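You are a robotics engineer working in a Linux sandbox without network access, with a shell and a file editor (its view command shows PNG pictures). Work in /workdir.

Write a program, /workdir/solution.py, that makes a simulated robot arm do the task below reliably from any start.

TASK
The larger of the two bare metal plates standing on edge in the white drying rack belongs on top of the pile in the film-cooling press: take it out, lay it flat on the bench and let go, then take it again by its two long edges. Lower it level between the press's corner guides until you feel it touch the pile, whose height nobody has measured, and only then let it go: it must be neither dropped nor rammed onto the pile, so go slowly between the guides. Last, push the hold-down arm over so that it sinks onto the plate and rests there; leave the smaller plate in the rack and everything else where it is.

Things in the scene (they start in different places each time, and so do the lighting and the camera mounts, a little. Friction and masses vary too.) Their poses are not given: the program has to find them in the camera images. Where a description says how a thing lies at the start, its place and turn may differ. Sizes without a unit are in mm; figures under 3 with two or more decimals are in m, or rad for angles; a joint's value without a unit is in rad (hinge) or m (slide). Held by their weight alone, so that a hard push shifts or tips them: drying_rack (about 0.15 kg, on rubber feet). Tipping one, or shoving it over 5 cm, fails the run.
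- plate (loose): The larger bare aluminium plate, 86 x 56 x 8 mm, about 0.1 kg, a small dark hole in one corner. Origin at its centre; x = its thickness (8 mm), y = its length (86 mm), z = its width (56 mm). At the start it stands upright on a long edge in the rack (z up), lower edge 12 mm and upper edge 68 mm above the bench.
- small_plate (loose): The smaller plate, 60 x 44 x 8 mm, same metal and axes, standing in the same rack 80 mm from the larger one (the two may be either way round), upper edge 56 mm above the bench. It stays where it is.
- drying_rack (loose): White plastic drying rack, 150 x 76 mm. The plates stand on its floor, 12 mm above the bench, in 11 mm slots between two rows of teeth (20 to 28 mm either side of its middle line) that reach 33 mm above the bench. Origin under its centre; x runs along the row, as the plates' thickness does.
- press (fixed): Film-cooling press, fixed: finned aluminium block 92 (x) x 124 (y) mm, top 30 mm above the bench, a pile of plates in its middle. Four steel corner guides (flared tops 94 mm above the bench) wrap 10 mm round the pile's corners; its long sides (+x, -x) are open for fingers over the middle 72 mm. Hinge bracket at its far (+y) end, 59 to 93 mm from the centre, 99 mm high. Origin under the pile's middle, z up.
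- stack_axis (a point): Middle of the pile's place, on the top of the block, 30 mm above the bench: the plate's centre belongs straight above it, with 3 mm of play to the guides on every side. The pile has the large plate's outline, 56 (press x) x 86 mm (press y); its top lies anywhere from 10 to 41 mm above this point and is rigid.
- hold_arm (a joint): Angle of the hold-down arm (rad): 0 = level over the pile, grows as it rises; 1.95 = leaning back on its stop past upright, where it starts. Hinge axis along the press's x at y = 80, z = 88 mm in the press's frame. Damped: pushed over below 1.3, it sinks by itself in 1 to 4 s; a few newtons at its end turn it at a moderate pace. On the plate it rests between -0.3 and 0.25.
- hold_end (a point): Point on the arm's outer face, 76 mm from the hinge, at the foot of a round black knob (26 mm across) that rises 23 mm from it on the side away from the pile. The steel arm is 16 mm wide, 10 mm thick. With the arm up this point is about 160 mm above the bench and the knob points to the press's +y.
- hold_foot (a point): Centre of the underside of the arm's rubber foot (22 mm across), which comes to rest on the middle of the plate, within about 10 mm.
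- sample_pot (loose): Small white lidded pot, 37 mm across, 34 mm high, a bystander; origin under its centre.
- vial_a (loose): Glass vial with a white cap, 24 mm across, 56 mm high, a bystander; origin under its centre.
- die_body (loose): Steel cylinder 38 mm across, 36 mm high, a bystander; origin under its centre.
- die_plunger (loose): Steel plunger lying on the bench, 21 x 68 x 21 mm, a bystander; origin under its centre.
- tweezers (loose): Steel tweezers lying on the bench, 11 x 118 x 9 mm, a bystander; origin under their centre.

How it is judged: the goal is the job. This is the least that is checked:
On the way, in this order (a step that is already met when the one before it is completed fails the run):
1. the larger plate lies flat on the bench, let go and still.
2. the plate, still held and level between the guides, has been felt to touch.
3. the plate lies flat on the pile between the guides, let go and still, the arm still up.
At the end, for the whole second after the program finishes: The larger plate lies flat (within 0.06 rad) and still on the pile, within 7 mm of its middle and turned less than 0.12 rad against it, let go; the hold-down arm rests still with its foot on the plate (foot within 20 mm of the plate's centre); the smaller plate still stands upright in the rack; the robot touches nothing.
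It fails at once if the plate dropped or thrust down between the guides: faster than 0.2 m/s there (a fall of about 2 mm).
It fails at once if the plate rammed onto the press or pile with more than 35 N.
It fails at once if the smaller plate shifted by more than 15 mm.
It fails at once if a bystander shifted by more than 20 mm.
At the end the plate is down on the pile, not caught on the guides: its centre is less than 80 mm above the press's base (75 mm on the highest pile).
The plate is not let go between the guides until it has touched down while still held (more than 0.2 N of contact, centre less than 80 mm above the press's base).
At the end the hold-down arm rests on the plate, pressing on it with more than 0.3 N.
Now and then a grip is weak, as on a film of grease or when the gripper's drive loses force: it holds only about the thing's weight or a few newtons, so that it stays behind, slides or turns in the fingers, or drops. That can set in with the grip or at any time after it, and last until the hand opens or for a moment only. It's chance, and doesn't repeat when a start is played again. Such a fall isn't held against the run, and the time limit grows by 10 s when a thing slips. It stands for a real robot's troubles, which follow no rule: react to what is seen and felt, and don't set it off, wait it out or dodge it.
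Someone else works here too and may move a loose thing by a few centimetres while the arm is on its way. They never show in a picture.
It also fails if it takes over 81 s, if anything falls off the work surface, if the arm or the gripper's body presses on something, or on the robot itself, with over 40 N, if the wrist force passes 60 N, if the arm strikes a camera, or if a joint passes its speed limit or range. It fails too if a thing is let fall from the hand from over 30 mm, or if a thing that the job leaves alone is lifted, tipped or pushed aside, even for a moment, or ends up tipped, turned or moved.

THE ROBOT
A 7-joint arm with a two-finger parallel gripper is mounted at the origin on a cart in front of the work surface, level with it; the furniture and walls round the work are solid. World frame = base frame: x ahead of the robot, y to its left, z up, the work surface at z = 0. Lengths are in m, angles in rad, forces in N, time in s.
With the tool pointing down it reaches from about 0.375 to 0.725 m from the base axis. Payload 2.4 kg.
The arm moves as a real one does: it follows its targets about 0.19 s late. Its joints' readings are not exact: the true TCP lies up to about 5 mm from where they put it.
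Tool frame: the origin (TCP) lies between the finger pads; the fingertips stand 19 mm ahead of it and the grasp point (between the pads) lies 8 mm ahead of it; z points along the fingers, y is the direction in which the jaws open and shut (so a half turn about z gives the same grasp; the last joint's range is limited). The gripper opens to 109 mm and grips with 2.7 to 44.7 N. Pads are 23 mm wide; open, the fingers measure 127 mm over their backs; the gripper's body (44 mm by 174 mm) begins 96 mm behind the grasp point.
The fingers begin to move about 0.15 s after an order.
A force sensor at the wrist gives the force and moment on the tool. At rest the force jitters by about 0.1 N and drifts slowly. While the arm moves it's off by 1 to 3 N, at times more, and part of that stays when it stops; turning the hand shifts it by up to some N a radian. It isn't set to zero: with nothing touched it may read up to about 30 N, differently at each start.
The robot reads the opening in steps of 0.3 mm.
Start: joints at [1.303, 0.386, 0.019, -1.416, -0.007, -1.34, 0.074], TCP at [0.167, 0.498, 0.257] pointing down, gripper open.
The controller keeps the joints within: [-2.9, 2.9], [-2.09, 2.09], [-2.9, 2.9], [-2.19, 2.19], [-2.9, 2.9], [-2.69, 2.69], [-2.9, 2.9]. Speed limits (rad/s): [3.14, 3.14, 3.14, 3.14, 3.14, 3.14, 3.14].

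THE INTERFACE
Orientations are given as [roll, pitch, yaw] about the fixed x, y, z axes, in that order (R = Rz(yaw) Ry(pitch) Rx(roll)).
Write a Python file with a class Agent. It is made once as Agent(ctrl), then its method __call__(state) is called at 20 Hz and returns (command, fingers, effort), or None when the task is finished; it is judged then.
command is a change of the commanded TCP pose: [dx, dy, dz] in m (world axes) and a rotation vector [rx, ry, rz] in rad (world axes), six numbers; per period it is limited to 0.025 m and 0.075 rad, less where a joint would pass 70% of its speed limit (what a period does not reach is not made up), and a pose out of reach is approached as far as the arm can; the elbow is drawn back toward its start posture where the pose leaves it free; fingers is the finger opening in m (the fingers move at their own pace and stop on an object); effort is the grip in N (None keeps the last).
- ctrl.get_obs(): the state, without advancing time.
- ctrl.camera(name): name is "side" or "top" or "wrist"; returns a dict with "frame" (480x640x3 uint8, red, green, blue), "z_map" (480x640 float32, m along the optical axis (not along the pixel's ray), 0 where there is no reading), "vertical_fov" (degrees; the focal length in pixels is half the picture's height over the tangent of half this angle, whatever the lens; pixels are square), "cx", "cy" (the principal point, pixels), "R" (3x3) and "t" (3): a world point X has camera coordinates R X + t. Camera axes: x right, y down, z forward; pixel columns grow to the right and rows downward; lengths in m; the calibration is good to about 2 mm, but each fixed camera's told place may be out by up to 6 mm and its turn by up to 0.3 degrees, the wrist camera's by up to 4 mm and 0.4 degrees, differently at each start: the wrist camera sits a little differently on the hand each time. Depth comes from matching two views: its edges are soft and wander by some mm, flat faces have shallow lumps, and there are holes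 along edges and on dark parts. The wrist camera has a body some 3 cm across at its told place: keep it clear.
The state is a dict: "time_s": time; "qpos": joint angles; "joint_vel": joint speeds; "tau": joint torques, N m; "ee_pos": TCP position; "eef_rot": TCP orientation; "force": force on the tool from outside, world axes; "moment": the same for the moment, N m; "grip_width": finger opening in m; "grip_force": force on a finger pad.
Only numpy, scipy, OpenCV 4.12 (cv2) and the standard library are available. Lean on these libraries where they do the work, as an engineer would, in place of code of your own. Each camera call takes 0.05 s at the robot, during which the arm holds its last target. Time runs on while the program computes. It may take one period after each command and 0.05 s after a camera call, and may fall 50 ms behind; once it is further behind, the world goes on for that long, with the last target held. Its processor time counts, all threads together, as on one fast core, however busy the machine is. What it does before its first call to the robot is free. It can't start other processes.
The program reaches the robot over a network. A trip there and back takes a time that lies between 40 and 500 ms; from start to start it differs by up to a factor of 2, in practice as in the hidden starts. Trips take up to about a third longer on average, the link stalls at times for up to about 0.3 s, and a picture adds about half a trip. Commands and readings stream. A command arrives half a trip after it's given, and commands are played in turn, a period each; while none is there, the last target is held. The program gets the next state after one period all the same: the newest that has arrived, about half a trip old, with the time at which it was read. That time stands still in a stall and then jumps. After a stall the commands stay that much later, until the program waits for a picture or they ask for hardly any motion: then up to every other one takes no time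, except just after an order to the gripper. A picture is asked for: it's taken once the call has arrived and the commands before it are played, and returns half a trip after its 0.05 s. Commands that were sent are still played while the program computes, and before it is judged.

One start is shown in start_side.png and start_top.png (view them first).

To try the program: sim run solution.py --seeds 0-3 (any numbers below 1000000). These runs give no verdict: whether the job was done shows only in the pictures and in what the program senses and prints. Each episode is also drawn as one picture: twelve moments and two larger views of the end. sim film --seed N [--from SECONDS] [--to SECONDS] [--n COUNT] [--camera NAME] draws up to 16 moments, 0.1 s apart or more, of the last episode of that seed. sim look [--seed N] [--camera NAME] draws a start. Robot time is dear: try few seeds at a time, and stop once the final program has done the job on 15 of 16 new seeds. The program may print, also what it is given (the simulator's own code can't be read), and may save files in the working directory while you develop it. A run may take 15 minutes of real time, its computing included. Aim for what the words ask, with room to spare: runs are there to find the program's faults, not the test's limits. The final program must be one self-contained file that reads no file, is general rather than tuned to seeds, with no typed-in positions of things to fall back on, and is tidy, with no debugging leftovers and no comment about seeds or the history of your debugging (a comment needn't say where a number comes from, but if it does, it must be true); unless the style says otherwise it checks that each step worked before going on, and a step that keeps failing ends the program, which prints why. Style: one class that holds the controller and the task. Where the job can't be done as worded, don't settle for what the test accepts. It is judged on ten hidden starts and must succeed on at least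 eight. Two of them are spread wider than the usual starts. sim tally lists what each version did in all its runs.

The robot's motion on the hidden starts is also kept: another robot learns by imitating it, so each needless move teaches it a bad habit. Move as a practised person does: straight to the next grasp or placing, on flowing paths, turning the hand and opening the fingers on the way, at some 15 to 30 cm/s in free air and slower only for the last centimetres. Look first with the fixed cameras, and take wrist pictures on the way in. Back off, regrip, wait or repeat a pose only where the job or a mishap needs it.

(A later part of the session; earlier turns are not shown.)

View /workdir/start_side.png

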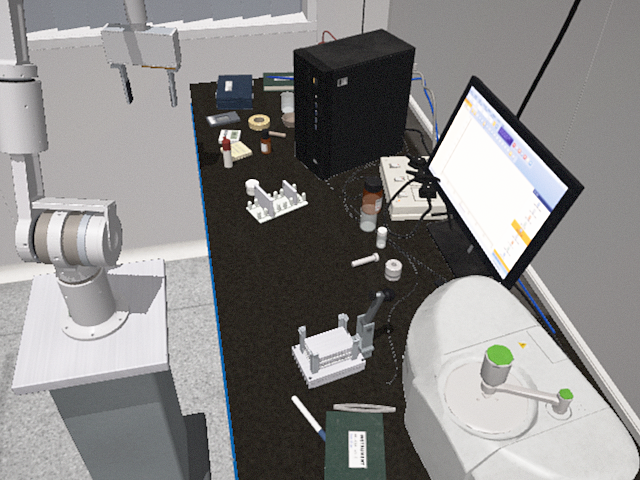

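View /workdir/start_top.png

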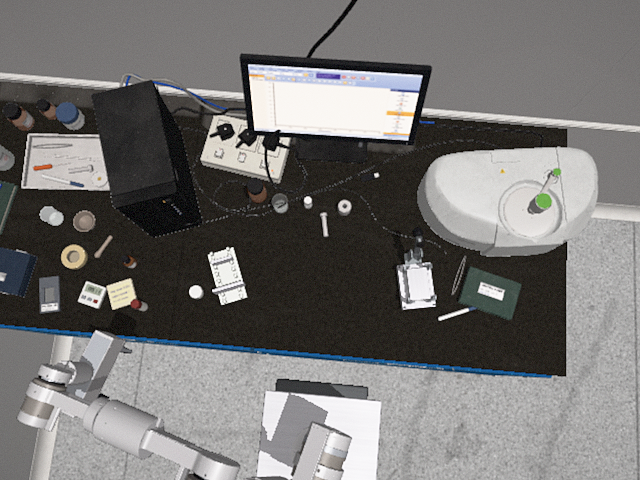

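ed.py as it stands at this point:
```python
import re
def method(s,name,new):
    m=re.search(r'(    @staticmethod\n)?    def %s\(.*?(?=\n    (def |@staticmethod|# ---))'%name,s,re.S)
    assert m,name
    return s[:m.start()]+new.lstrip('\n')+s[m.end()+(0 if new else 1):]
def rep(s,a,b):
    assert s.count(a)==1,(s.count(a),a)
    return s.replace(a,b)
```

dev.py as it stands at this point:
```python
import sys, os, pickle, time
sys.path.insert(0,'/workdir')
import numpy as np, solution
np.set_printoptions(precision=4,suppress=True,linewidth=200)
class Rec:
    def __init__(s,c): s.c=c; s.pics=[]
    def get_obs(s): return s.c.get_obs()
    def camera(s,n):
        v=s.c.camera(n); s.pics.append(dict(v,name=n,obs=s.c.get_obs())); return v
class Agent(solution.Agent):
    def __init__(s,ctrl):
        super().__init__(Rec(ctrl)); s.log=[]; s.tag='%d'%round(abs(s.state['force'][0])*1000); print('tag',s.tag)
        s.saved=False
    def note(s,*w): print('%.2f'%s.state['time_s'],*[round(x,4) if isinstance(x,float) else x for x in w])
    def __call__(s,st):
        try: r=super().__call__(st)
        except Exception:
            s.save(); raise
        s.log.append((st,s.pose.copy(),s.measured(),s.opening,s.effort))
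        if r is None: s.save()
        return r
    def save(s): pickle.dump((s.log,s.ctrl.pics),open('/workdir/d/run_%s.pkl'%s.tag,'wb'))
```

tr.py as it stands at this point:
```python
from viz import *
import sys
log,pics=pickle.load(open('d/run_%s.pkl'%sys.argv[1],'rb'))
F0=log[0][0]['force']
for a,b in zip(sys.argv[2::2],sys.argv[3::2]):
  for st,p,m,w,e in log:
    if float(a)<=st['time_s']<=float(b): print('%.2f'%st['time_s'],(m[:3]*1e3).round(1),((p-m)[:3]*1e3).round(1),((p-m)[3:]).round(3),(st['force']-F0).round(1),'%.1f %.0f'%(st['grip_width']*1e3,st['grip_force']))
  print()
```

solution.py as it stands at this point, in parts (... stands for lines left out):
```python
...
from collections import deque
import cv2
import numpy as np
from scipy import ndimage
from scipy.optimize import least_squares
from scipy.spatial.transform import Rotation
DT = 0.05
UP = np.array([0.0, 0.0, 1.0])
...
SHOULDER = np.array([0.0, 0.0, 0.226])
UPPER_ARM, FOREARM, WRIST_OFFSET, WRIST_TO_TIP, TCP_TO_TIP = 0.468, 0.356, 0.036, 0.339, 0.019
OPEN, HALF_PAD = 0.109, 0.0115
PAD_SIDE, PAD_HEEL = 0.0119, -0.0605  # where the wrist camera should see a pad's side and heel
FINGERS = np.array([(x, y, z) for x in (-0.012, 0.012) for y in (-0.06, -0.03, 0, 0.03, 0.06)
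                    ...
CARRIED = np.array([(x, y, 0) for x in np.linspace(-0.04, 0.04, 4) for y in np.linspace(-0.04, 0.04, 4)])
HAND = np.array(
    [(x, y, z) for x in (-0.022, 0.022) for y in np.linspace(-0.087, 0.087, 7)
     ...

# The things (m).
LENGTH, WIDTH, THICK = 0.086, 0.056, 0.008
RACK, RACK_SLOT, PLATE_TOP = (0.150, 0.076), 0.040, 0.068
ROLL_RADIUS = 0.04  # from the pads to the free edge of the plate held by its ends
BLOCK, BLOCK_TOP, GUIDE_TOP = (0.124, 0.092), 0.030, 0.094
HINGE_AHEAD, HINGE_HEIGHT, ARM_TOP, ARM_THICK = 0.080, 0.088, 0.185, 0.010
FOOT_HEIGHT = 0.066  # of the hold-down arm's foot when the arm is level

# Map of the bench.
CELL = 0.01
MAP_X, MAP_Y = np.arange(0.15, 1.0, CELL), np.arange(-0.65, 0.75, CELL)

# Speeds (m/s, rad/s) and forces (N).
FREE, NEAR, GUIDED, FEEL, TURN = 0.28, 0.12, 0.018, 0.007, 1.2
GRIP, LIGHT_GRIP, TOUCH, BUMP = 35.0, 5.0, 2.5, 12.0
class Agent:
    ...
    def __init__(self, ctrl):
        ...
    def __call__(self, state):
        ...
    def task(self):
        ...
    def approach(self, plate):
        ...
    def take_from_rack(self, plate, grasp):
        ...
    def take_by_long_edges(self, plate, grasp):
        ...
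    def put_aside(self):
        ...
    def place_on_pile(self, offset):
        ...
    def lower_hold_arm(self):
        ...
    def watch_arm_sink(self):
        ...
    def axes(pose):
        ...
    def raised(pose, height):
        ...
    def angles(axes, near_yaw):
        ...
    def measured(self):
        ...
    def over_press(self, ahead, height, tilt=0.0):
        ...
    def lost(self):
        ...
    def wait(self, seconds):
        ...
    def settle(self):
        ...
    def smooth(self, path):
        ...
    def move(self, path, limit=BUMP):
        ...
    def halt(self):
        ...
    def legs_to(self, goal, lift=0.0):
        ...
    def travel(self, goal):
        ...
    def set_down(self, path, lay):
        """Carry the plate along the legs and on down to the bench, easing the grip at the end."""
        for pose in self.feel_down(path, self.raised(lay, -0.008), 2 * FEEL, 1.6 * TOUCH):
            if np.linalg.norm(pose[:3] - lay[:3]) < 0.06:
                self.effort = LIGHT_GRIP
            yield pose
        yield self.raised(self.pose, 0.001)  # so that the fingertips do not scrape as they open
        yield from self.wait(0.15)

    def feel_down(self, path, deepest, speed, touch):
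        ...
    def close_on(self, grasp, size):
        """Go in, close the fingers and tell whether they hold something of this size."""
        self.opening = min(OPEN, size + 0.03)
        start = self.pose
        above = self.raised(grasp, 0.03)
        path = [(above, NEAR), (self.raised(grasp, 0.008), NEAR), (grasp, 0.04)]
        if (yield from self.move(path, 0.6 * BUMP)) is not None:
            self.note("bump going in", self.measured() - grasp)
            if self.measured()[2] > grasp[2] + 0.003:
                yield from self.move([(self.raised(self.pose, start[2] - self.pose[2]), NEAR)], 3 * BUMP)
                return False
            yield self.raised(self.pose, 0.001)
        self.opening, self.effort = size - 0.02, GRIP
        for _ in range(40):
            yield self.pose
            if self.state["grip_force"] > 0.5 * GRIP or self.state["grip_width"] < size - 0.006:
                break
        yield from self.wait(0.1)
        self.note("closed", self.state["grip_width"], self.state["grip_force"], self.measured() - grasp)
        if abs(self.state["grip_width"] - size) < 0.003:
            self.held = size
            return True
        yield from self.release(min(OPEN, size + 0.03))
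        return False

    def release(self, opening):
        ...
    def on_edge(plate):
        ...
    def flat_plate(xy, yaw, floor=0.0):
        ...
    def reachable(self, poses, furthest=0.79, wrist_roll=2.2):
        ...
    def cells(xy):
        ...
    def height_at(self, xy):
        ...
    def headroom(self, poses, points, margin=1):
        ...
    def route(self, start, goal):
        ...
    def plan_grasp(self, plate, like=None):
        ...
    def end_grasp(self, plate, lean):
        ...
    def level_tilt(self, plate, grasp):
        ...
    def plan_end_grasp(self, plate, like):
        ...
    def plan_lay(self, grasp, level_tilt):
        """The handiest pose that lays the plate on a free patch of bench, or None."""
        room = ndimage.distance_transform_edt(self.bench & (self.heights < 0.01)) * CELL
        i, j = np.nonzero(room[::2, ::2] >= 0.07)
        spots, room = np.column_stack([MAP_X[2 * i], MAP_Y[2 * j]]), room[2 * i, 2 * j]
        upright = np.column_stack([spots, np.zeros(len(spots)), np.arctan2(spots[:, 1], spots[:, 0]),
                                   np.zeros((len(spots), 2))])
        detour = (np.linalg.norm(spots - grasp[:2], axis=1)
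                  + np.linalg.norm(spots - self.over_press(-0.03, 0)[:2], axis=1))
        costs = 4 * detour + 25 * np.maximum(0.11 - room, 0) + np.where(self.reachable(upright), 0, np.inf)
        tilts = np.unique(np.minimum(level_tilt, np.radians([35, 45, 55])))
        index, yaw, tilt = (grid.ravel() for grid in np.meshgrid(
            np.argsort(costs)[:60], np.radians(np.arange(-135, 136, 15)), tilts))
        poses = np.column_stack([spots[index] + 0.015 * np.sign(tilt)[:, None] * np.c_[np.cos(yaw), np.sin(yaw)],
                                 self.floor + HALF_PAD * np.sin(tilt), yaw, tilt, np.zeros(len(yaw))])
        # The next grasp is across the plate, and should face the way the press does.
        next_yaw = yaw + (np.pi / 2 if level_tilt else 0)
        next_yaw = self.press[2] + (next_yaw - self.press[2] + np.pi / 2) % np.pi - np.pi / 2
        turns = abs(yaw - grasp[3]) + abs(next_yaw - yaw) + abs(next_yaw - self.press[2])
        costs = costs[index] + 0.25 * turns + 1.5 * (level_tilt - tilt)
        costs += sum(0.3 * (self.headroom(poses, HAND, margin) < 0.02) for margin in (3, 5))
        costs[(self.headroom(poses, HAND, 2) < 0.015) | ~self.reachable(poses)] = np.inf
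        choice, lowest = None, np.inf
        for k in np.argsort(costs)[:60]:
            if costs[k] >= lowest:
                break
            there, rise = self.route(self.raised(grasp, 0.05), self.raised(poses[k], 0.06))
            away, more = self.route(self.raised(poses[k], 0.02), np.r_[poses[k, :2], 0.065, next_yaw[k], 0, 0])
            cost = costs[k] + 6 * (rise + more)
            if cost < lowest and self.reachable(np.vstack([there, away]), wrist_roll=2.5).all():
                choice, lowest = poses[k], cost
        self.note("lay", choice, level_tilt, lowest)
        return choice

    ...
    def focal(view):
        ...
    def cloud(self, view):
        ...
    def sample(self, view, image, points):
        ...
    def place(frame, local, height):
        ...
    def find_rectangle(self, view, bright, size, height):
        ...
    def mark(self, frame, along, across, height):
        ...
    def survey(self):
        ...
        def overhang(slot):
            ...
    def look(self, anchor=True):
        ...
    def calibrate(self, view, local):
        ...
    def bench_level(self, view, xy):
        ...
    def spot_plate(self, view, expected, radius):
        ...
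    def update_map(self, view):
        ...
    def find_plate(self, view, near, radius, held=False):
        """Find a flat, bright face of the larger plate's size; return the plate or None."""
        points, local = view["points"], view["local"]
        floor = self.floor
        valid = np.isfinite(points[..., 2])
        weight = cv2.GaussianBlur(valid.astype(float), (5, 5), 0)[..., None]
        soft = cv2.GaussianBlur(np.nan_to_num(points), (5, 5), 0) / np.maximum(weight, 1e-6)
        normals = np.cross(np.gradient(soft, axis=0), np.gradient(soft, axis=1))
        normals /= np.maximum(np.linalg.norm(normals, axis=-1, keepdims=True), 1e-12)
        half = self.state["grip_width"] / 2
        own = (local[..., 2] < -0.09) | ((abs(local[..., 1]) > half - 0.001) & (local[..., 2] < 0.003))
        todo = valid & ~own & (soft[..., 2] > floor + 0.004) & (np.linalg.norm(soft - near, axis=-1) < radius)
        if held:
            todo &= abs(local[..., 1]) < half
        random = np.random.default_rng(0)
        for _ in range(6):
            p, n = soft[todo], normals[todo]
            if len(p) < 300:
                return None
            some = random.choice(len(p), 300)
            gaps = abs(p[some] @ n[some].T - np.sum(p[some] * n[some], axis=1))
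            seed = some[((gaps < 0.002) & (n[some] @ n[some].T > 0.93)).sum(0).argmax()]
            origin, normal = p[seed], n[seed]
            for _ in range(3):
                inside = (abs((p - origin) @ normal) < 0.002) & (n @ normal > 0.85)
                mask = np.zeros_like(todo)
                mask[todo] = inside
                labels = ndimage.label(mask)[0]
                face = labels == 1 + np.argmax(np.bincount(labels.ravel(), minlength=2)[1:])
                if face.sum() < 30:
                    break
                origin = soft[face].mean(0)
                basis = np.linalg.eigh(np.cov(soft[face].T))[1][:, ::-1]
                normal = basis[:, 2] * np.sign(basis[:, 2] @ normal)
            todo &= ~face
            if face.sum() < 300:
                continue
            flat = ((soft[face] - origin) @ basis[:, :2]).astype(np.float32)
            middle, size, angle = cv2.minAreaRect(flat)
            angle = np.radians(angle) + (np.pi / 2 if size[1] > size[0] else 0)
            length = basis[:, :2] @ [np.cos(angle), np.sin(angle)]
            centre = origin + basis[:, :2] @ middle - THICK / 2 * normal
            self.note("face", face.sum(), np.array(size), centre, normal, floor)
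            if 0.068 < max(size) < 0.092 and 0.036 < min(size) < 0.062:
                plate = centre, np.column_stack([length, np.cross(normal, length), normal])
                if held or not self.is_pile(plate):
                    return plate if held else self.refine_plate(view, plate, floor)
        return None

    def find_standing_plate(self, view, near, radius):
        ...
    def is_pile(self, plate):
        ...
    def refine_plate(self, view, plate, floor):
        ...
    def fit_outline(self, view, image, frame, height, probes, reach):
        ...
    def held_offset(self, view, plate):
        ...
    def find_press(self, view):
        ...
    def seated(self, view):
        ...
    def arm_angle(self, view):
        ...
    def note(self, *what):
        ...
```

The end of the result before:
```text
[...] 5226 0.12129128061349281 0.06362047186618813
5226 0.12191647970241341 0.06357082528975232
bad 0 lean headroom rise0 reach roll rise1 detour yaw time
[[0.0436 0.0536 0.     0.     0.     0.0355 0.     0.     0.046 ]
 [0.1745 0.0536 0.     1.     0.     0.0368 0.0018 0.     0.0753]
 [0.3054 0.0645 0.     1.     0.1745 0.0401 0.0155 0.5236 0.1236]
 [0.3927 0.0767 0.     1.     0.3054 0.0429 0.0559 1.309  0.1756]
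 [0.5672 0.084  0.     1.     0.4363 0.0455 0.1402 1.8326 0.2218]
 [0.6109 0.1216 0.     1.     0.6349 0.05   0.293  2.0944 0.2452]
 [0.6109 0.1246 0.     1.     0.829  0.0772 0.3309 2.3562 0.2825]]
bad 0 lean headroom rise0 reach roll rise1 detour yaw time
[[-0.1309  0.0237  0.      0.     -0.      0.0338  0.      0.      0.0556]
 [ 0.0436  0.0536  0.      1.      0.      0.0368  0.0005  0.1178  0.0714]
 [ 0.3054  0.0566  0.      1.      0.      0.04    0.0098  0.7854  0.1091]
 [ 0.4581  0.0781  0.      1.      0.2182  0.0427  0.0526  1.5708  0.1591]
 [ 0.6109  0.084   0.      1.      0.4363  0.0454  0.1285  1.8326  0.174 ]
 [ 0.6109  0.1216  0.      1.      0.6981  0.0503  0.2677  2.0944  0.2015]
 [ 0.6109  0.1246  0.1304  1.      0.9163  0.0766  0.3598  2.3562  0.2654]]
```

```bash
cd /workdir; python3 - <<'E'
from ed import *
s=open('solution.py').read()
s=rep(s,'FOOT_HEIGHT = 0.066','FOOT_HEIGHT = 0.0635')
s=rep(s,'self.route(self.raised(grasp, 0.05), self.raised(poses[k], 0.06))','self.route(self.raised(grasp, 0.085), self.raised(poses[k], 0.06))')
open('solution.py','w').write(s)
E
sim run dev.py --seeds 1,2,5,23,28,33 | grep -v -E "^     \[|ridge|face|by depth|outline"
```

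```text
seed 1: ran (27.52 s, 0.21 s of it while the program computed)
  peaks (forces smoothed over 0.04 s; joint_speed as a share of its limit): {'wrist_N': 8.13, 'joint_speed': 0.62}
  printed:
    tag 1428
    0.00 survey [ 0.536   0.172  -0.8378] [ 0.52   -0.064   0.3142] -0.04 32.311348 19.900625
    2.85 camera [-0.0006 -0.0022 -0.0014] [[-0.0004 -0.0023 -0.0014]
    2.85 standing [ 0.5149  0.1977 -2.3782] [ 0.001  -0.0009  0.0023] 0.0 0.0022
    4.40 closed 0.0849 34.9973 [ 0.0004  0.     -0.0006  0.0021 -0.0014 -0.002 ]
    4.40 lay [0.3825 0.123  0.0116 2.0944 0.9599 0.    ] 0.9599 3.3829
    9.52 touch [-0.556   1.1436  5.5806] [ 0.3835  0.1226  0.0119  2.0855  0.9633 -0.007 ] [0.3825 0.123  0.0036 2.0944 0.9599 0.    ]
    14.11 closed 0.0556 35.0001 [-0.0001 -0.0003 -0.     -0.0015 -0.0006  0.0001]
    15.90 held [ 0.0002 -0.     -0.0022] [ 0.0013  0.     -0.0032] -0.0014
    15.90 press [ 0.5267 -0.0719  0.2732  0.0025] 0.0001 0.0515
    20.15 touch [0.0725 0.4358 2.7219] [ 0.5268 -0.0725  0.0547  0.2727  0.0002 -0.0007] [ 0.5265 -0.0719  0.0508  0.2732  0.      0.    ]
    20.34 seated (array([ 0.0003,  0.0001, -0.0001]), array([-0.0017,  0.0006,  1.    ]))
    25.79 arm -0.0583 -0.0503
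    26.19 arm -0.0491 -0.0503
    Done: the plate is on the pile and the hold-down arm rests on it.
seed 2: ran (25.12 s, 0.15 s of it while the program computed)
  peaks (forces smoothed over 0.04 s; joint_speed as a share of its limit): {'wrist_N': 13.79, 'joint_speed': 0.48}
  printed:
    tag 392
    0.00 survey [0.54   0.26   0.1047] [ 0.48   -0.172  -0.2094] 0.04 31.457361 19.195469
    2.85 camera [-0.0025  0.0015  0.0003] [[-0.0025  0.0015  0.0004]
    2.85 standing [0.573  0.2654 1.6926] [ 0.0004 -0.0002 -0.0014] 0.0001 0.0027
    4.35 closed 0.0852 35.0006 [ 0.0002 -0.0002 -0.      0.0001 -0.0004 -0.0001]
    4.35 lay [0.4445 0.0139 0.0108 0.2618 0.7854 0.    ] 1.1345 3.3263
    7.70 touch [0.7241 0.1898 4.4112] [ 0.445   0.0141  0.0105  0.2601  0.7851 -0.0023] [0.4445 0.0139 0.0028 0.2618 0.7854 0.    ]
    12.24 closed 0.0556 35.0093 [-0.0004  0.0002 -0.0007  0.0005 -0.0003 -0.0025]
    14.18 held [ 0.0003 -0.     -0.0029] [ 0.0014  0.     -0.0042] -0.0004
    14.18 press [ 0.475  -0.1747 -0.2447  0.0021] 0.0001 0.06
    17.73 touch [0.0253 0.1337 3.4399] [ 0.4747 -0.175   0.0623 -0.2462  0.0008 -0.0003] [ 0.4747 -0.1747  0.0579 -0.2447  0.      0.    ]
    17.93 seated (array([-0.0011, -0.    ,  0.0001]), array([-0.0035,  0.0002,  1.    ]))
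    23.41 arm 0.0625 0.056
    23.80 arm 0.0606 0.056
    Done: the plate is on the pile and the hold-down arm rests on it.
seed 5: ran (27.37 s, 0.19 s of it while the program computed)
  peaks (forces smoothed over 0.04 s; joint_speed as a share of its limit): {'wrist_N': 11.48, 'joint_speed': 0.46}
  printed:
    tag 2195
    0.00 survey [0.46   0.076  0.5236] [ 0.52   -0.204  -0.1047] 0.04 27.665722 13.421778
    3.17 camera [0.0031 0.0011 0.0019] [[0.0029 0.0014 0.0017]
    3.17 standing [0.4961 0.0995 2.0827] [-0.0003  0.0004 -0.0045] 0.0 0.0018
    4.77 closed 0.0852 34.9999 [ 0.0006 -0.0009  0.     -0.0013 -0.0003 -0.0009]
    4.77 lay [ 0.543  -0.0625  0.0099  0.5236  0.7854  0.    ] 1.2217 3.6607
    8.02 touch [1.9098 1.9378 6.8338] [ 0.5442 -0.0622  0.011   0.5227  0.7858 -0.0055] [ 0.543  -0.0625  0.0019  0.5236  0.7854  0.    ]
    12.78 closed 0.0556 35.1544 [ 0.0006  0.0003 -0.0011  0.0035 -0.0003  0.    ]
    14.82 held [-0.0001  0.     -0.0033] [ 0.0012  0.     -0.0043] -0.0007
    14.82 press [ 0.5239 -0.2053 -0.1298  0.0021] 0.0001 0.0441
    19.32 touch [-0.2159  0.5614  3.4025] [ 0.5239 -0.2058  0.0463 -0.1311  0.0011  0.0001] [ 0.524  -0.2053  0.0419 -0.1298  0.      0.    ]
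    19.56 seated (array([-0.0013, -0.0002,  0.0004]), array([-0.0022, -0.0001,  1.    ]))
    25.15 arm -0.0834 -0.1424
    25.59 arm -0.1263 -0.1424
    26.03 arm -0.1311 -0.1424
    Done: the plate is on the pile and the hold-down arm rests on it.
seed 23: ran (25.4 s, 0.29 s of it while the program computed)
  peaks (forces smoothed over 0.04 s; joint_speed as a share of its limit): {'wrist_N': 10.33, 'joint_speed': 0.49}
  printed:
    tag 13425
    0.00 survey [0.424  0.316  0.2094] [ 0.58   -0.112  -0.2094] -0.04 33.17535 19.991016
    2.25 camera [-0.0009  0.0002 -0.0035] [[-0.0011  0.0001 -0.0035]
    2.25 standing [0.3834 0.3111 1.795 ] [ 0.0001 -0.0007 -0.0005] 0.0 0.002
    3.79 closed 0.0854 34.9993 [ 0.0005 -0.0002 -0.0002  0.0002 -0.0004 -0.0003]
    3.79 lay [0.4575 0.043  0.0115 1.0472 0.9599 0.    ] 1.2654 3.2142
    7.39 touch [0.604  1.2841 7.0889] [ 0.457   0.0428  0.0134  1.048   0.9664 -0.0004] [0.4575 0.043  0.0035 1.0472 0.9599 0.    ]
    12.72 closed 0.0556 35.0055 [-0.0001 -0.0003 -0.0008 -0.0005  0.0009 -0.0013]
    14.43 held [-0.    -0.    -0.003] [ 0.0011  0.     -0.0041] 0.0012
    14.43 press [ 0.5815 -0.1078 -0.2324  0.0029] 0.0001 0.0612
    18.07 touch [-0.4974  0.0179  3.973 ] [ 0.5818 -0.1083  0.0644 -0.2337  0.0005 -0.0012] [ 0.5816 -0.1078  0.0601 -0.2324  0.      0.    ]
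    18.27 seated (array([-0.0006, -0.0007,  0.0002]), array([0.0022, 0.0028, 1.    ]))
    23.68 arm 0.0751 0.0712
    24.07 arm 0.0805 0.0712
    Done: the plate is on the pile and the hold-down arm rests on it.
seed 28: ran (29.03 s, 0.31 s of it while the program computed)
  peaks (forces smoothed over 0.04 s; joint_speed as a share of its limit): {'wrist_N': 12.42, 'joint_speed': 0.45}
  printed:
    tag 9309
    0.00 survey [0.476  0.352  0.6283] [ 0.44   -0.12   -0.3142] -0.04 30.07256 7.820508
    2.33 camera [ 0.0019 -0.0016  0.0019] [[ 0.0021 -0.0014  0.0017]
    2.33 standing [0.4471 0.3228 2.2559] [ 0.     -0.0002 -0.0075] 0.0001 0.0017
    3.88 closed 0.0854 34.9999 [ 0.0002  0.0003 -0.0003  0.0011 -0.0004 -0.0006]
    3.88 lay [0.4406 0.0606 0.0098 0.7854 0.7854 0.    ] 1.2217 3.1831
    7.19 touch [0.5836 3.0756 6.6114] [ 0.441   0.0617  0.0104  0.7868  0.7857 -0.0014] [0.4406 0.0606 0.0018 0.7854 0.7854 0.    ]
    11.72 closed 0.0556 35.0096 [-0.0005  0.0007 -0.0009  0.0011  0.0007 -0.0017]
    14.91 closed 0.0556 35.0045 [-0.0001 -0.      0.0001 -0.0009  0.0003 -0.0003]
    16.69 held [ 0.0001 -0.     -0.0021] [ 0.0004  0.     -0.0029] -0.0066
    16.69 press [ 0.441  -0.1276 -0.2782  0.0015] 0.0002 0.0446
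    21.34 touch [-0.2609  0.396   2.9124] [ 0.4413 -0.1275  0.0468 -0.2776 -0.0006 -0.0002] [ 0.441  -0.1276  0.0431 -0.2782  0.      0.    ]
    21.52 seated (array([-0.0004,  0.0005, -0.0001]), array([-0.0085,  0.0031,  1.    ]))
    26.96 arm -0.0672 -0.1371
    27.33 arm -0.127 -0.1371
    27.71 arm -0.1357 -0.1371
    Done: the plate is on the pile and the hold-down arm rests on it.
seed 33: ran (26.33 s, 0.32 s of it while the program computed)
  peaks (forces smoothed over 0.04 s; joint_speed as a share of its limit): {'wrist_N': 14.28, 'joint_speed': 0.41}
  printed:
    tag 685
    0.00 survey [0.552  0.26   0.2094] [ 0.536  -0.272  -0.1047] -0.04 29.658009 19.936249
    2.73 camera [ 0.0046  0.0006 -0.0008] [[ 0.0041  0.0002 -0.0004]
    2.73 standing [0.5153 0.2531 1.7582] [ 0.0003 -0.0003 -0.    ] 0.0 0.0032
    4.28 closed 0.0854 35.0014 [ 0.0004 -0.     -0.0002  0.     -0.0005 -0.0002]
    4.28 lay [ 0.4739 -0.0755  0.0127  1.309   0.9599  0.    ] 1.2217 3.4281
    8.37 touch [-0.4854  2.853   5.9475] [ 0.4741 -0.0755  0.0119  1.3061  0.9621 -0.0028] [ 0.4739 -0.0755  0.0047  1.309   0.9599  0.    ]
    13.44 closed 0.0556 34.996 [-0.0005 -0.0008 -0.0006 -0.002   0.0021 -0.0003]
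    15.18 held [ 0.0002 -0.     -0.0028] [ 0.0005  0.     -0.0031] -0.0055
    15.18 press [ 0.5385 -0.27   -0.1508  0.004 ] 0.0001 0.059
    18.98 touch [0.1367 0.4797 2.7656] [ 0.5384 -0.2706  0.0635 -0.1514  0.0005 -0.0006] [ 0.5383 -0.27    0.0599 -0.1508  0.      0.    ]
    19.17 seated (array([-0.0005,  0.0002, -0.0005]), array([-0.0046,  0.0001,  1.    ]))
    24.62 arm 0.0438 0.0439
    25.01 arm 0.0417 0.0439
    Done: the plate is on the pile and the hold-down arm rests on it.
seed 1 drawn, picture: /workdir/pics/film_20_1.png
seed 2 drawn, picture: /workdir/pics/film_20_2.png
seed 5 drawn, picture: /workdir/pics/film_20_5.png
seed 23 drawn, picture: /workdir/pics/film_20_23.png
seed 28 drawn, picture: /workdir/pics/film_20_28.png
seed 33 drawn, picture: /workdir/pics/film_20_33.png
6 run
```

```bash
cd /workdir; python3 tr.py 9309 6.3 8.0 11.5 13.2 | awk 'NR%2'| cut -c1-110; python3 tr.py 13425 6.4 8.2 | awk 'NR%2'; sim film --seed 1 --from 3.5 --to 14 --camera top;  sim film --seed 5 --from 4.5 --to 13 --camera top
```

```text
6.34 [437.4  57.6  32.8] [  2.7   2.5 -13. ] [-0.002  0.001 -0.   ] [ 0.4  0.7 -1.9] 85.9 5
6.44 [438.7  58.8  28. ] [  1.8   1.7 -11.7] [-0.002  0.    -0.001] [ 0.6  0.6 -1.1] 85.9 5
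6.54 [439.5  59.3  23.9] [ 1.1  1.3 -9.6] [ 0.003 -0.001  0.003] [-0.1  0.6  1.2] 85.9 5
6.64 [440.4  60.2  19.7] [ 0.2  0.4 -6.9] [ 0.001 -0.     0.003] [ 1.2 -0.1  0.2] 85.9 5
6.74 [440.6  60.9  16.4] [-0.  -0.3 -5. ] [-0.001 -0.     0.002] [0.6 0.1 0.3] 85.9 5
6.84 [440.7  61.3  14.2] [-0.1 -0.7 -4.2] [-0.002 -0.     0.001] [1.1 0.1 0.2] 85.9 5
6.94 [440.9  61.7  12.4] [-0.3 -1.1 -3.8] [-0.002  0.     0.001] [0.3 0.4 0.4] 85.9 5
7.04 [441.1  61.9  10.9] [-0.5 -1.2 -3.7] [-0.003  0.001  0.001] [0.8 0.7 0.2] 85.9 5
7.14 [441.   61.7  10.4] [0. 0. 0.] [0. 0. 0.] [1.2 3.3 6.9] 85.9 9
7.24 [441.   61.7  10.3] [0.  0.  1.1] [-0.    -0.001  0.001] [ 2.7  5.5 11.3] 85.9 11
7.34 [441.   61.7  10.4] [0.  0.  1.1] [-0.    -0.002  0.001] [2.  4.2 9.5] 85.9 10
7.44 [441.1  61.7  10.4] [-0.   0.   1.1] [-0.    -0.003  0.002] [1.2 3.1 8.3] 85.9 10
7.54 [441.   61.8  10.4] [ 0. -0.  1.] [-0.001 -0.003  0.002] [1.8 2.5 7.7] 85.9 9
7.64 [440.4  62.3  10.4] [ 0.7 -0.6  1. ] [-0.002 -0.004 -0.001] [-0.6  5.4  8.8] 88.2 4
7.74 [437.4  64.8  10.9] [ 3.7 -3.1  0.9] [-0.005 -0.008 -0.01 ] [-5.3  6.3  7.6] 100.5 3
7.84 [438.1  63.9  10.9] [ 3.  -2.2  4.9] [-0.004 -0.009 -0.008] [-2.8  5.6  5.8] 107.9 3
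7.94 [438.   64.   10.9] [ 3.  -2.4 14.1] [-0.022 -0.018 -0.007] [-3.2  4.9  6.7] 108.6 3

11.57 [440.4  61.    2.6] [ 0.5 -0.7  0.8] [-0.001 -0.001  0.001] [-0.4  0.1  0.6] 56.9 0
11.68 [440.5  61.1   2.6] [ 0.5 -0.7  0.8] [-0.001 -0.001  0.002] [-0.5  0.2  5.1] 55.6 35
11.78 [440.5  61.1   2.6] [ 0.5 -0.7  2.4] [-0.001 -0.001  0.002] [-0.6 -0.1  4.1] 55.6 35
11.88 [440.5  61.1   2.5] [ 0.3 -1.4 10.6] [ 0.    -0.     0.001] [-0.6  0.2  2.2] 55.8 6
11.97 [440.4  61.1   3. ] [-0.5 -6.7 27.2] [ 0.015 -0.     0.001] [-0.4  0.6 -0.5] 55.8 6
12.07 [438.8  60.7   6.6] [ -0.9 -17.8  45.8] [ 0.045 -0.002  0.003] [-0.5  0.2 -0.5] 55.8 6
12.18 [438.1  59.9  17.2] [ -0.2 -17.   35.2] [ 0.034 -0.003  0.003] [ 0.4  0.7 -1. ] 40.5 0
12.28 [437.7  54.7  33.6] [  0.2 -11.8  18.7] [ 0.013 -0.003  0.001] [-0.9  1.2  0.7] 36.5 0
12.38 [437.8  47.   45.2] [ 0.2 -4.1  7.1] [ 0.005 -0.001 -0.   ] [-0.1 -0.6  1.4] 38.5 0
12.47 [437.2  44.3  49.7] [ 0.7 -1.4  2.7] [ 0.003 -0.001  0.   ] [-0.1 -0.2  1. ] 51.0 0
12.57 [437.1  43.8  51.1] [ 0.8 -0.9  3.5] [ 0.    -0.001  0.001] [-0.3 -0.   0.1] 65.3 0
12.68 [437.2  43.8  51.6] [ 0.7 -0.9  9.5] [-0.002 -0.001  0.001] [-0.4 -0.2 -0.2] 79.8 0
12.78 [437.2  43.9  52.7] [ 0.7 -1.  13.5] [-0.002 -0.001  0.001] [-0.1 -0.  -0.2] 85.2 0
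12.88 [437.3  44.   56.4] [ 0.6 -1.1 10.4] [-0.002 -0.001  0.001] [-1.2  0.4 -1.1] 85.9 0
12.97 [437.6  44.   61.5] [ 0.3 -1.1  5.3] [-0.002  0.    -0.   ] [-0.3  0.6  0.8] 85.9 0
13.07 [437.8  44.   64.7] [ 0.1 -1.1  2.1] [-0.002  0.    -0.001] [-0.1  0.3  0.7] 85.9 0
13.18 [437.8  44.   66.5] [ 0.   0.1 -0.2] [-0.  0. -0.] [-0.9  0.2  0.4] 85.9 0
6.40 [455.4  38.3  35.3] [  1.7   4.  -13.5] [-0.001  0.001  0.001] [-0.3 -0.8 -0.1] 85.9 5
6.50 [456.1  40.5  30.5] [  1.3   2.3 -12.2] [-0.002 -0.     0.   ] [-0.5 -0.  -0.9] 85.9 5
6.59 [456.7  41.8  26.8] [  0.8   1.2 -10.7] [ 0.003 -0.002  0.005] [ 0.1 -0.8  0.9] 85.9 5
6.69 [457.1  43.6  22.2] [ 0.4 -0.6 -7.6] [-0.    -0.001  0.004] [ 0.4 -0.8  0.2] 85.7 5
6.79 [457.2  44.2  18.6] [ 0.3 -1.2 -5.4] [-0.002 -0.     0.001] [-0.1 -0.4  0.1] 85.7 5
6.89 [457.3  44.4  16.1] [ 0.2 -1.5 -4.2] [-0.003  0.    -0.   ] [-0.4 -0.2 -0.1] 85.7 5
7.00 [457.4  44.7  14. ] [ 0.1 -1.7 -3.6] [-0.005  0.001 -0.001] [-0.  -0.1 -0.2] 85.7 5
7.06 [457.3  44.6  13.4] [ 0.2 -1.6 -4.4] [-0.004 -0.    -0.001] [0.1 0.6 1.5] 85.7 5
7.06 [457.3  44.6  13.4] [ 0.2 -1.6 -4.4] [-0.004 -0.    -0.001] [0.1 0.6 1.5] 85.7 5
7.30 [457.1  42.9  13.4] [ 0.4  0.1 -5.1] [-0.001 -0.006  0.   ] [0.6 1.4 6.6] 85.7 5
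7.39 [457.1  42.8  13.4] [-0.  0.  1.] [ 0. -0.  0.] [0.8 1.5 7.4] 85.7 5
7.50 [457.   42.5  13.4] [0.1 0.3 1. ] [ 0.    -0.001 -0.   ] [0.7 2.1 8.6] 85.7 5
7.60 [457.   42.1  13.2] [0.1 0.7 1.2] [-0.005 -0.002 -0.005] [0.7 2.1 9.3] 85.7 5
7.69 [456.9  42.   13. ] [0.1 0.8 1.4] [-0.006 -0.002 -0.006] [ 0.6  2.3 10.3] 85.9 5
7.79 [456.9  41.9  13.1] [0.1 0.9 1.3] [-0.006 -0.002 -0.006] [0.3 1.2 6.1] 85.9 5
7.90 [456.9  41.9  13.1] [0.1 0.9 1.3] [-0.006 -0.002 -0.007] [-0.2  1.   5.4] 85.9 5
7.99 [456.9  41.9  13.1] [0.1 0.9 1.3] [-0.007 -0.002 -0.007] [-0.1  0.6  4. ] 85.9 5
8.09 [456.6  42.5  12.5] [0.5 0.3 1.9] [ 0.     0.    -0.003] [-1.2  0.5  0.1] 90.8 0
8.20 [456.7  43.   12.5] [ 0.3 -0.2  3.4] [-0.001  0.    -0.003] [-0.6  0.7  0.1] 104.5 0
picture: /workdir/pics/part_1_1.png
picture: /workdir/pics/part_2_5.png
```

View /workdir/pics/part_1_1.png

View /workdir/pics/part_2_5.png

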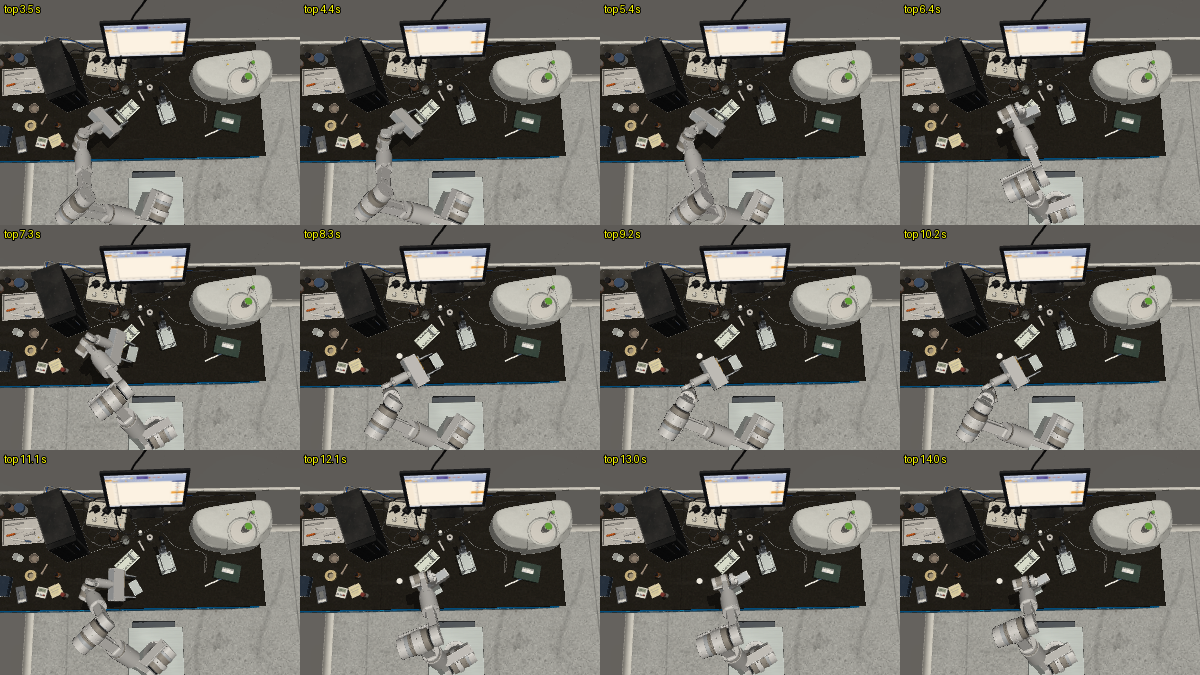

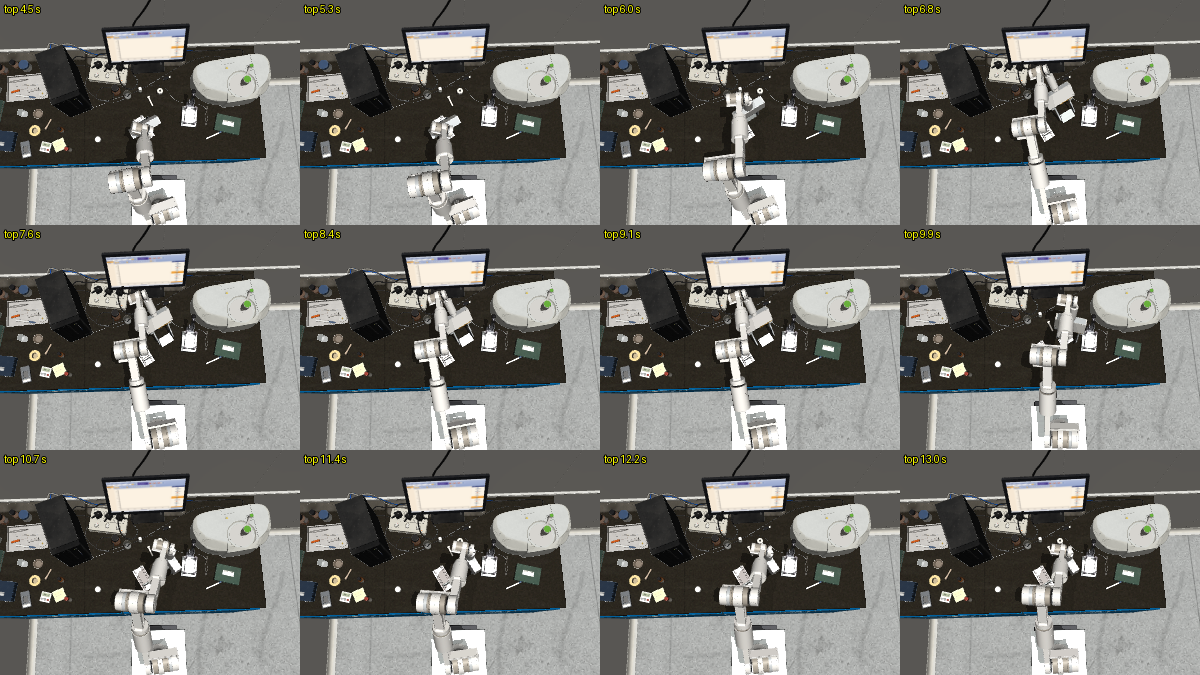

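```bash
cd /workdir; python3 - <<'E'
from ed import *
s=open('solution.py').read()
s=rep(s,'yield self.raised(self.pose, 0.001)  # so','yield self.raised(self.pose, 0.0025)  # so')
s=rep(s,'self.state["grip_force"] > 0.5 * GRIP or','self.state["grip_force"] > 2 or')
s=rep(s,'''        if abs(self.state["grip_width"] - size) < 0.003:
''','''        if abs(self.state["grip_width"] - size) < 0.003 and self.state["grip_force"] > 0.3 * GRIP:
''')
s=rep(s,'''        yield from self.wait(0.1)
        self.note("closed"''','''        for _ in range(6):
            yield self.pose
            if self.state["grip_force"] > 0.5 * GRIP:
                break
        self.note("closed"''')
open('solution.py','w').write(s)
E
mk(){ cat > $1.py <<E
import sys; sys.path.insert(0,'/workdir')
import dev, numpy as np
class Agent(dev.Agent):
    n=None
    def __call__(s,st):
        r=super().__call__(st)
        if r is None: return r
        p=s.pose
        if s.n is None and s.held and ($2): s.n=6; s.w=s.held+.004; print('FAULT',st['time_s'],p)
        if s.n: s.n-=1; return r[0],s.w,r[2]
        return r
E
}
mk fa "s.held>.08 and p[2]>.095"; mk fb "s.held>.08 and p[4]>.3";  mk fc "s.held<.06 and s.pile_top and p[2]<.105"
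for x in "fa 10" "fb 12" "fc 13"; do set -- $x; sim run $1.py --seeds $2 | grep -v -E "^     \[|by depth|outline"; done
```

```text
seed 10: ran (10.86 s, 0.18 s of it while the program computed)
  peaks (forces smoothed over 0.04 s; joint_speed as a share of its limit): {'wrist_N': 2.1, 'joint_speed': 0.49}
  printed:
    tag 3399
    0.00 survey [0.504  0.168  0.2094] [ 0.504  -0.192  -0.2094] -0.04 30.395077 13.77252
    2.78 camera [-0.0014 -0.0023  0.0017] [[-0.0013 -0.0024  0.002 ]
    2.78 ridge [0.0843 0.0075] 367
    2.78 standing [0.4645 0.1591 1.7372] [-0.0005 -0.0001  0.0085] 0.0001 0.0026
    4.28 closed 0.0854 35.0002 [ 0.0005 -0.0005 -0.0001 -0.0008 -0.0005 -0.0004]
    4.28 lay [ 0.5045 -0.0261  0.0107  0.2618  0.7854  0.    ] 1.309 3.4554
    FAULT 4.7333 [ 0.457   0.1571  0.105   0.1752 -0.2577 -0.    ]
    8.10 face 473 [0.0152 0.1019] [0.4872 0.1337 0.0093] [ 0.0538 -0.3347  0.9408] 0.0025
    8.10 ridge [0.0277 0.0121] 102
    9.47 face 538 [0.1029 0.0371] [0.4838 0.1631 0.0087] [-0.0073 -0.      1.    ] 0.0028
    9.47 ridge [0.0374 0.0108] 166
    Stopped: the plate is nowhere to be seen
seed 10 drawn, picture: /workdir/pics/film_21_10.png
1 run
seed 12: ran (25.42 s, 0.21 s of it while the program computed)
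  peaks (forces smoothed over 0.04 s; joint_speed as a share of its limit): {'wrist_N': 7.15, 'joint_speed': 0.5}
  printed:
    tag 4224
    0.00 survey [0.464 0.268 0.733] [ 0.532  -0.1    -0.2094] -0.04 31.437891 10.678808
    2.54 camera [ 0.002  -0.0001 -0.0035] [[ 0.0019 -0.0005 -0.0033]
    2.54 ridge [0.0822 0.0068] 352
    2.54 standing [0.4319 0.2405 2.324 ] [ 0.0002 -0.0003  0.0027] 0.0 0.0032
    4.09 closed 0.0854 35.0 [ 0.0007 -0.0009 -0.0002 -0.0012 -0.0001 -0.0007]
    4.09 lay [0.4445 0.0739 0.0114 0.2618 0.7854 0.    ] 1.2654 3.5144
    FAULT 5.1917 [0.426  0.1413 0.1259 0.4769 0.3105 0.    ]
    8.70 face 1387 [0.0525 0.0717] [0.4682 0.1414 0.0082] [-0.0038 -0.0035  1.    ] 0.0026
    9.86 face 2228 [0.0809 0.0511] [0.4675 0.1469 0.0081] [-0.0039 -0.0003  1.    ] 0.0031
    11.41 closed 0.0556 34.9991 [ 0.0001 -0.0002 -0.0003 -0.0006  0.     -0.0001]
    13.85 face 4043 [0.0803 0.0521] [ 0.5036 -0.0936  0.1283] [-0.     -0.0098  1.    ] 0.0039
    13.85 held [-0.0002  0.     -0.0025] [ 0.0003  0.     -0.0032] 0.0013
    13.85 press [ 0.5317 -0.1015 -0.1917  0.0039] 0.0001 0.0522
    18.00 touch [-0.1034  0.3971  3.2846] [ 0.5319 -0.1015  0.0567 -0.1924  0.0004 -0.0002] [ 0.5319 -0.1015  0.0529 -0.1917  0.      0.    ]
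    18.21 face 4178 [0.0856 0.0528] [ 0.5303 -0.1016  0.0597] [-0.0028 -0.0026  1.    ] 0.0036
    18.21 seated (array([-0.0014, -0.0001, -0.0005]), array([-0.0028, -0.0026,  1.    ]))
    23.68 arm -0.0464 -0.0412
    24.09 arm -0.0468 -0.0412
    Done: the plate is on the pile and the hold-down arm rests on it.
seed 12 drawn, picture: /workdir/pics/film_22_12.png
1 run
seed 13: ran (34.99 s, 0.38 s of it while the program computed)
  peaks (forces smoothed over 0.04 s; joint_speed as a share of its limit): {'wrist_N': 19.74, 'joint_speed': 0.33}
  printed:
    tag 2627
    0.00 survey [0.532  0.248  0.4189] [ 0.428  -0.112  -0.1047] -0.04 30.975506 11.1926565
    2.78 camera [ 0.0009  0.0023 -0.0025] [[ 0.001   0.0021 -0.0026]
    2.78 ridge [0.0815 0.0075] 360
    2.78 standing [0.4896 0.2335 1.9851] [0.0001 0.0001 0.0044] 0.0 0.0037
    4.28 closed 0.0854 35.0002 [ 0.0004 -0.     -0.0001 -0.0003 -0.0005 -0.0001]
    4.28 lay [0.3625 0.143  0.0131 2.0944 0.9599 0.    ] 1.2217 3.2359
    8.65 touch [-3.4265  2.5445  7.2499] [ 0.363   0.1426  0.011   2.0904  0.9627 -0.0041] [0.3625 0.143  0.0051 2.0944 0.9599 0.    ]
    11.91 face 2302 [0.051  0.0812] [0.3654 0.1384 0.0078] [-0.007   0.0001  1.    ] 0.0029
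    13.46 closed 0.0553 35.0 [ 0.     -0.0007 -0.     -0.0029 -0.0001  0.0003]
    15.42 face 3945 [0.0517 0.0794] [ 0.3986 -0.1079  0.1256] [-0.0041  0.0031  1.    ] 0.0036
    15.42 held [ 0.0003 -0.     -0.0022] [ 0.      0.     -0.0024] -0.0056
    15.42 press [ 0.424  -0.1119 -0.1421  0.0036] 0.0001 0.0446
    FAULT 16.2167 [ 0.4237 -0.1118  0.1038 -0.1421  0.      0.    ]
    18.38 face 1499 [0.0794 0.0488] [ 0.4257 -0.1143  0.0522] [-0.0029  0.0078  1.    ] 0.0039
    19.43 face 2072 [0.0782 0.0501] [ 0.4265 -0.1146  0.0519] [-0.0059  0.0041  1.    ] 0.0037
    20.98 closed 0.0553 34.9946 [ 0.0001  0.0007 -0.0001  0.0017  0.0005 -0.    ]
    22.60 face 3875 [0.0513 0.0809] [ 0.3943 -0.1063  0.1256] [-0.0059  0.0043  1.    ] 0.0037
    22.60 held [ 0.0001  0.     -0.0023] [-0.0003  0.     -0.0019] -0.0058
    22.60 press [ 0.4239 -0.1123 -0.1395  0.0037] 0.0002 0.0445
    27.40 touch [0.0869 0.1835 3.3444] [ 0.4234 -0.1125  0.0495 -0.1406  0.0013  0.0002] [ 0.4239 -0.1123  0.0464 -0.1395  0.      0.    ]
    27.75 face 4065 [0.0856 0.0527] [ 0.4218 -0.1125  0.0514] [-0.0073  0.0033  1.    ] 0.0033
    27.75 seated (array([-0.0021, -0.0001, -0.0009]), array([-0.0073,  0.0033,  1.    ]))
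    33.25 arm -0.1481 -0.1378
    33.66 arm -0.1479 -0.1378
    Done: the plate is on the pile and the hold-down arm rests on it.
seed 13 drawn, picture: /workdir/pics/film_23_13.png
1 run
```

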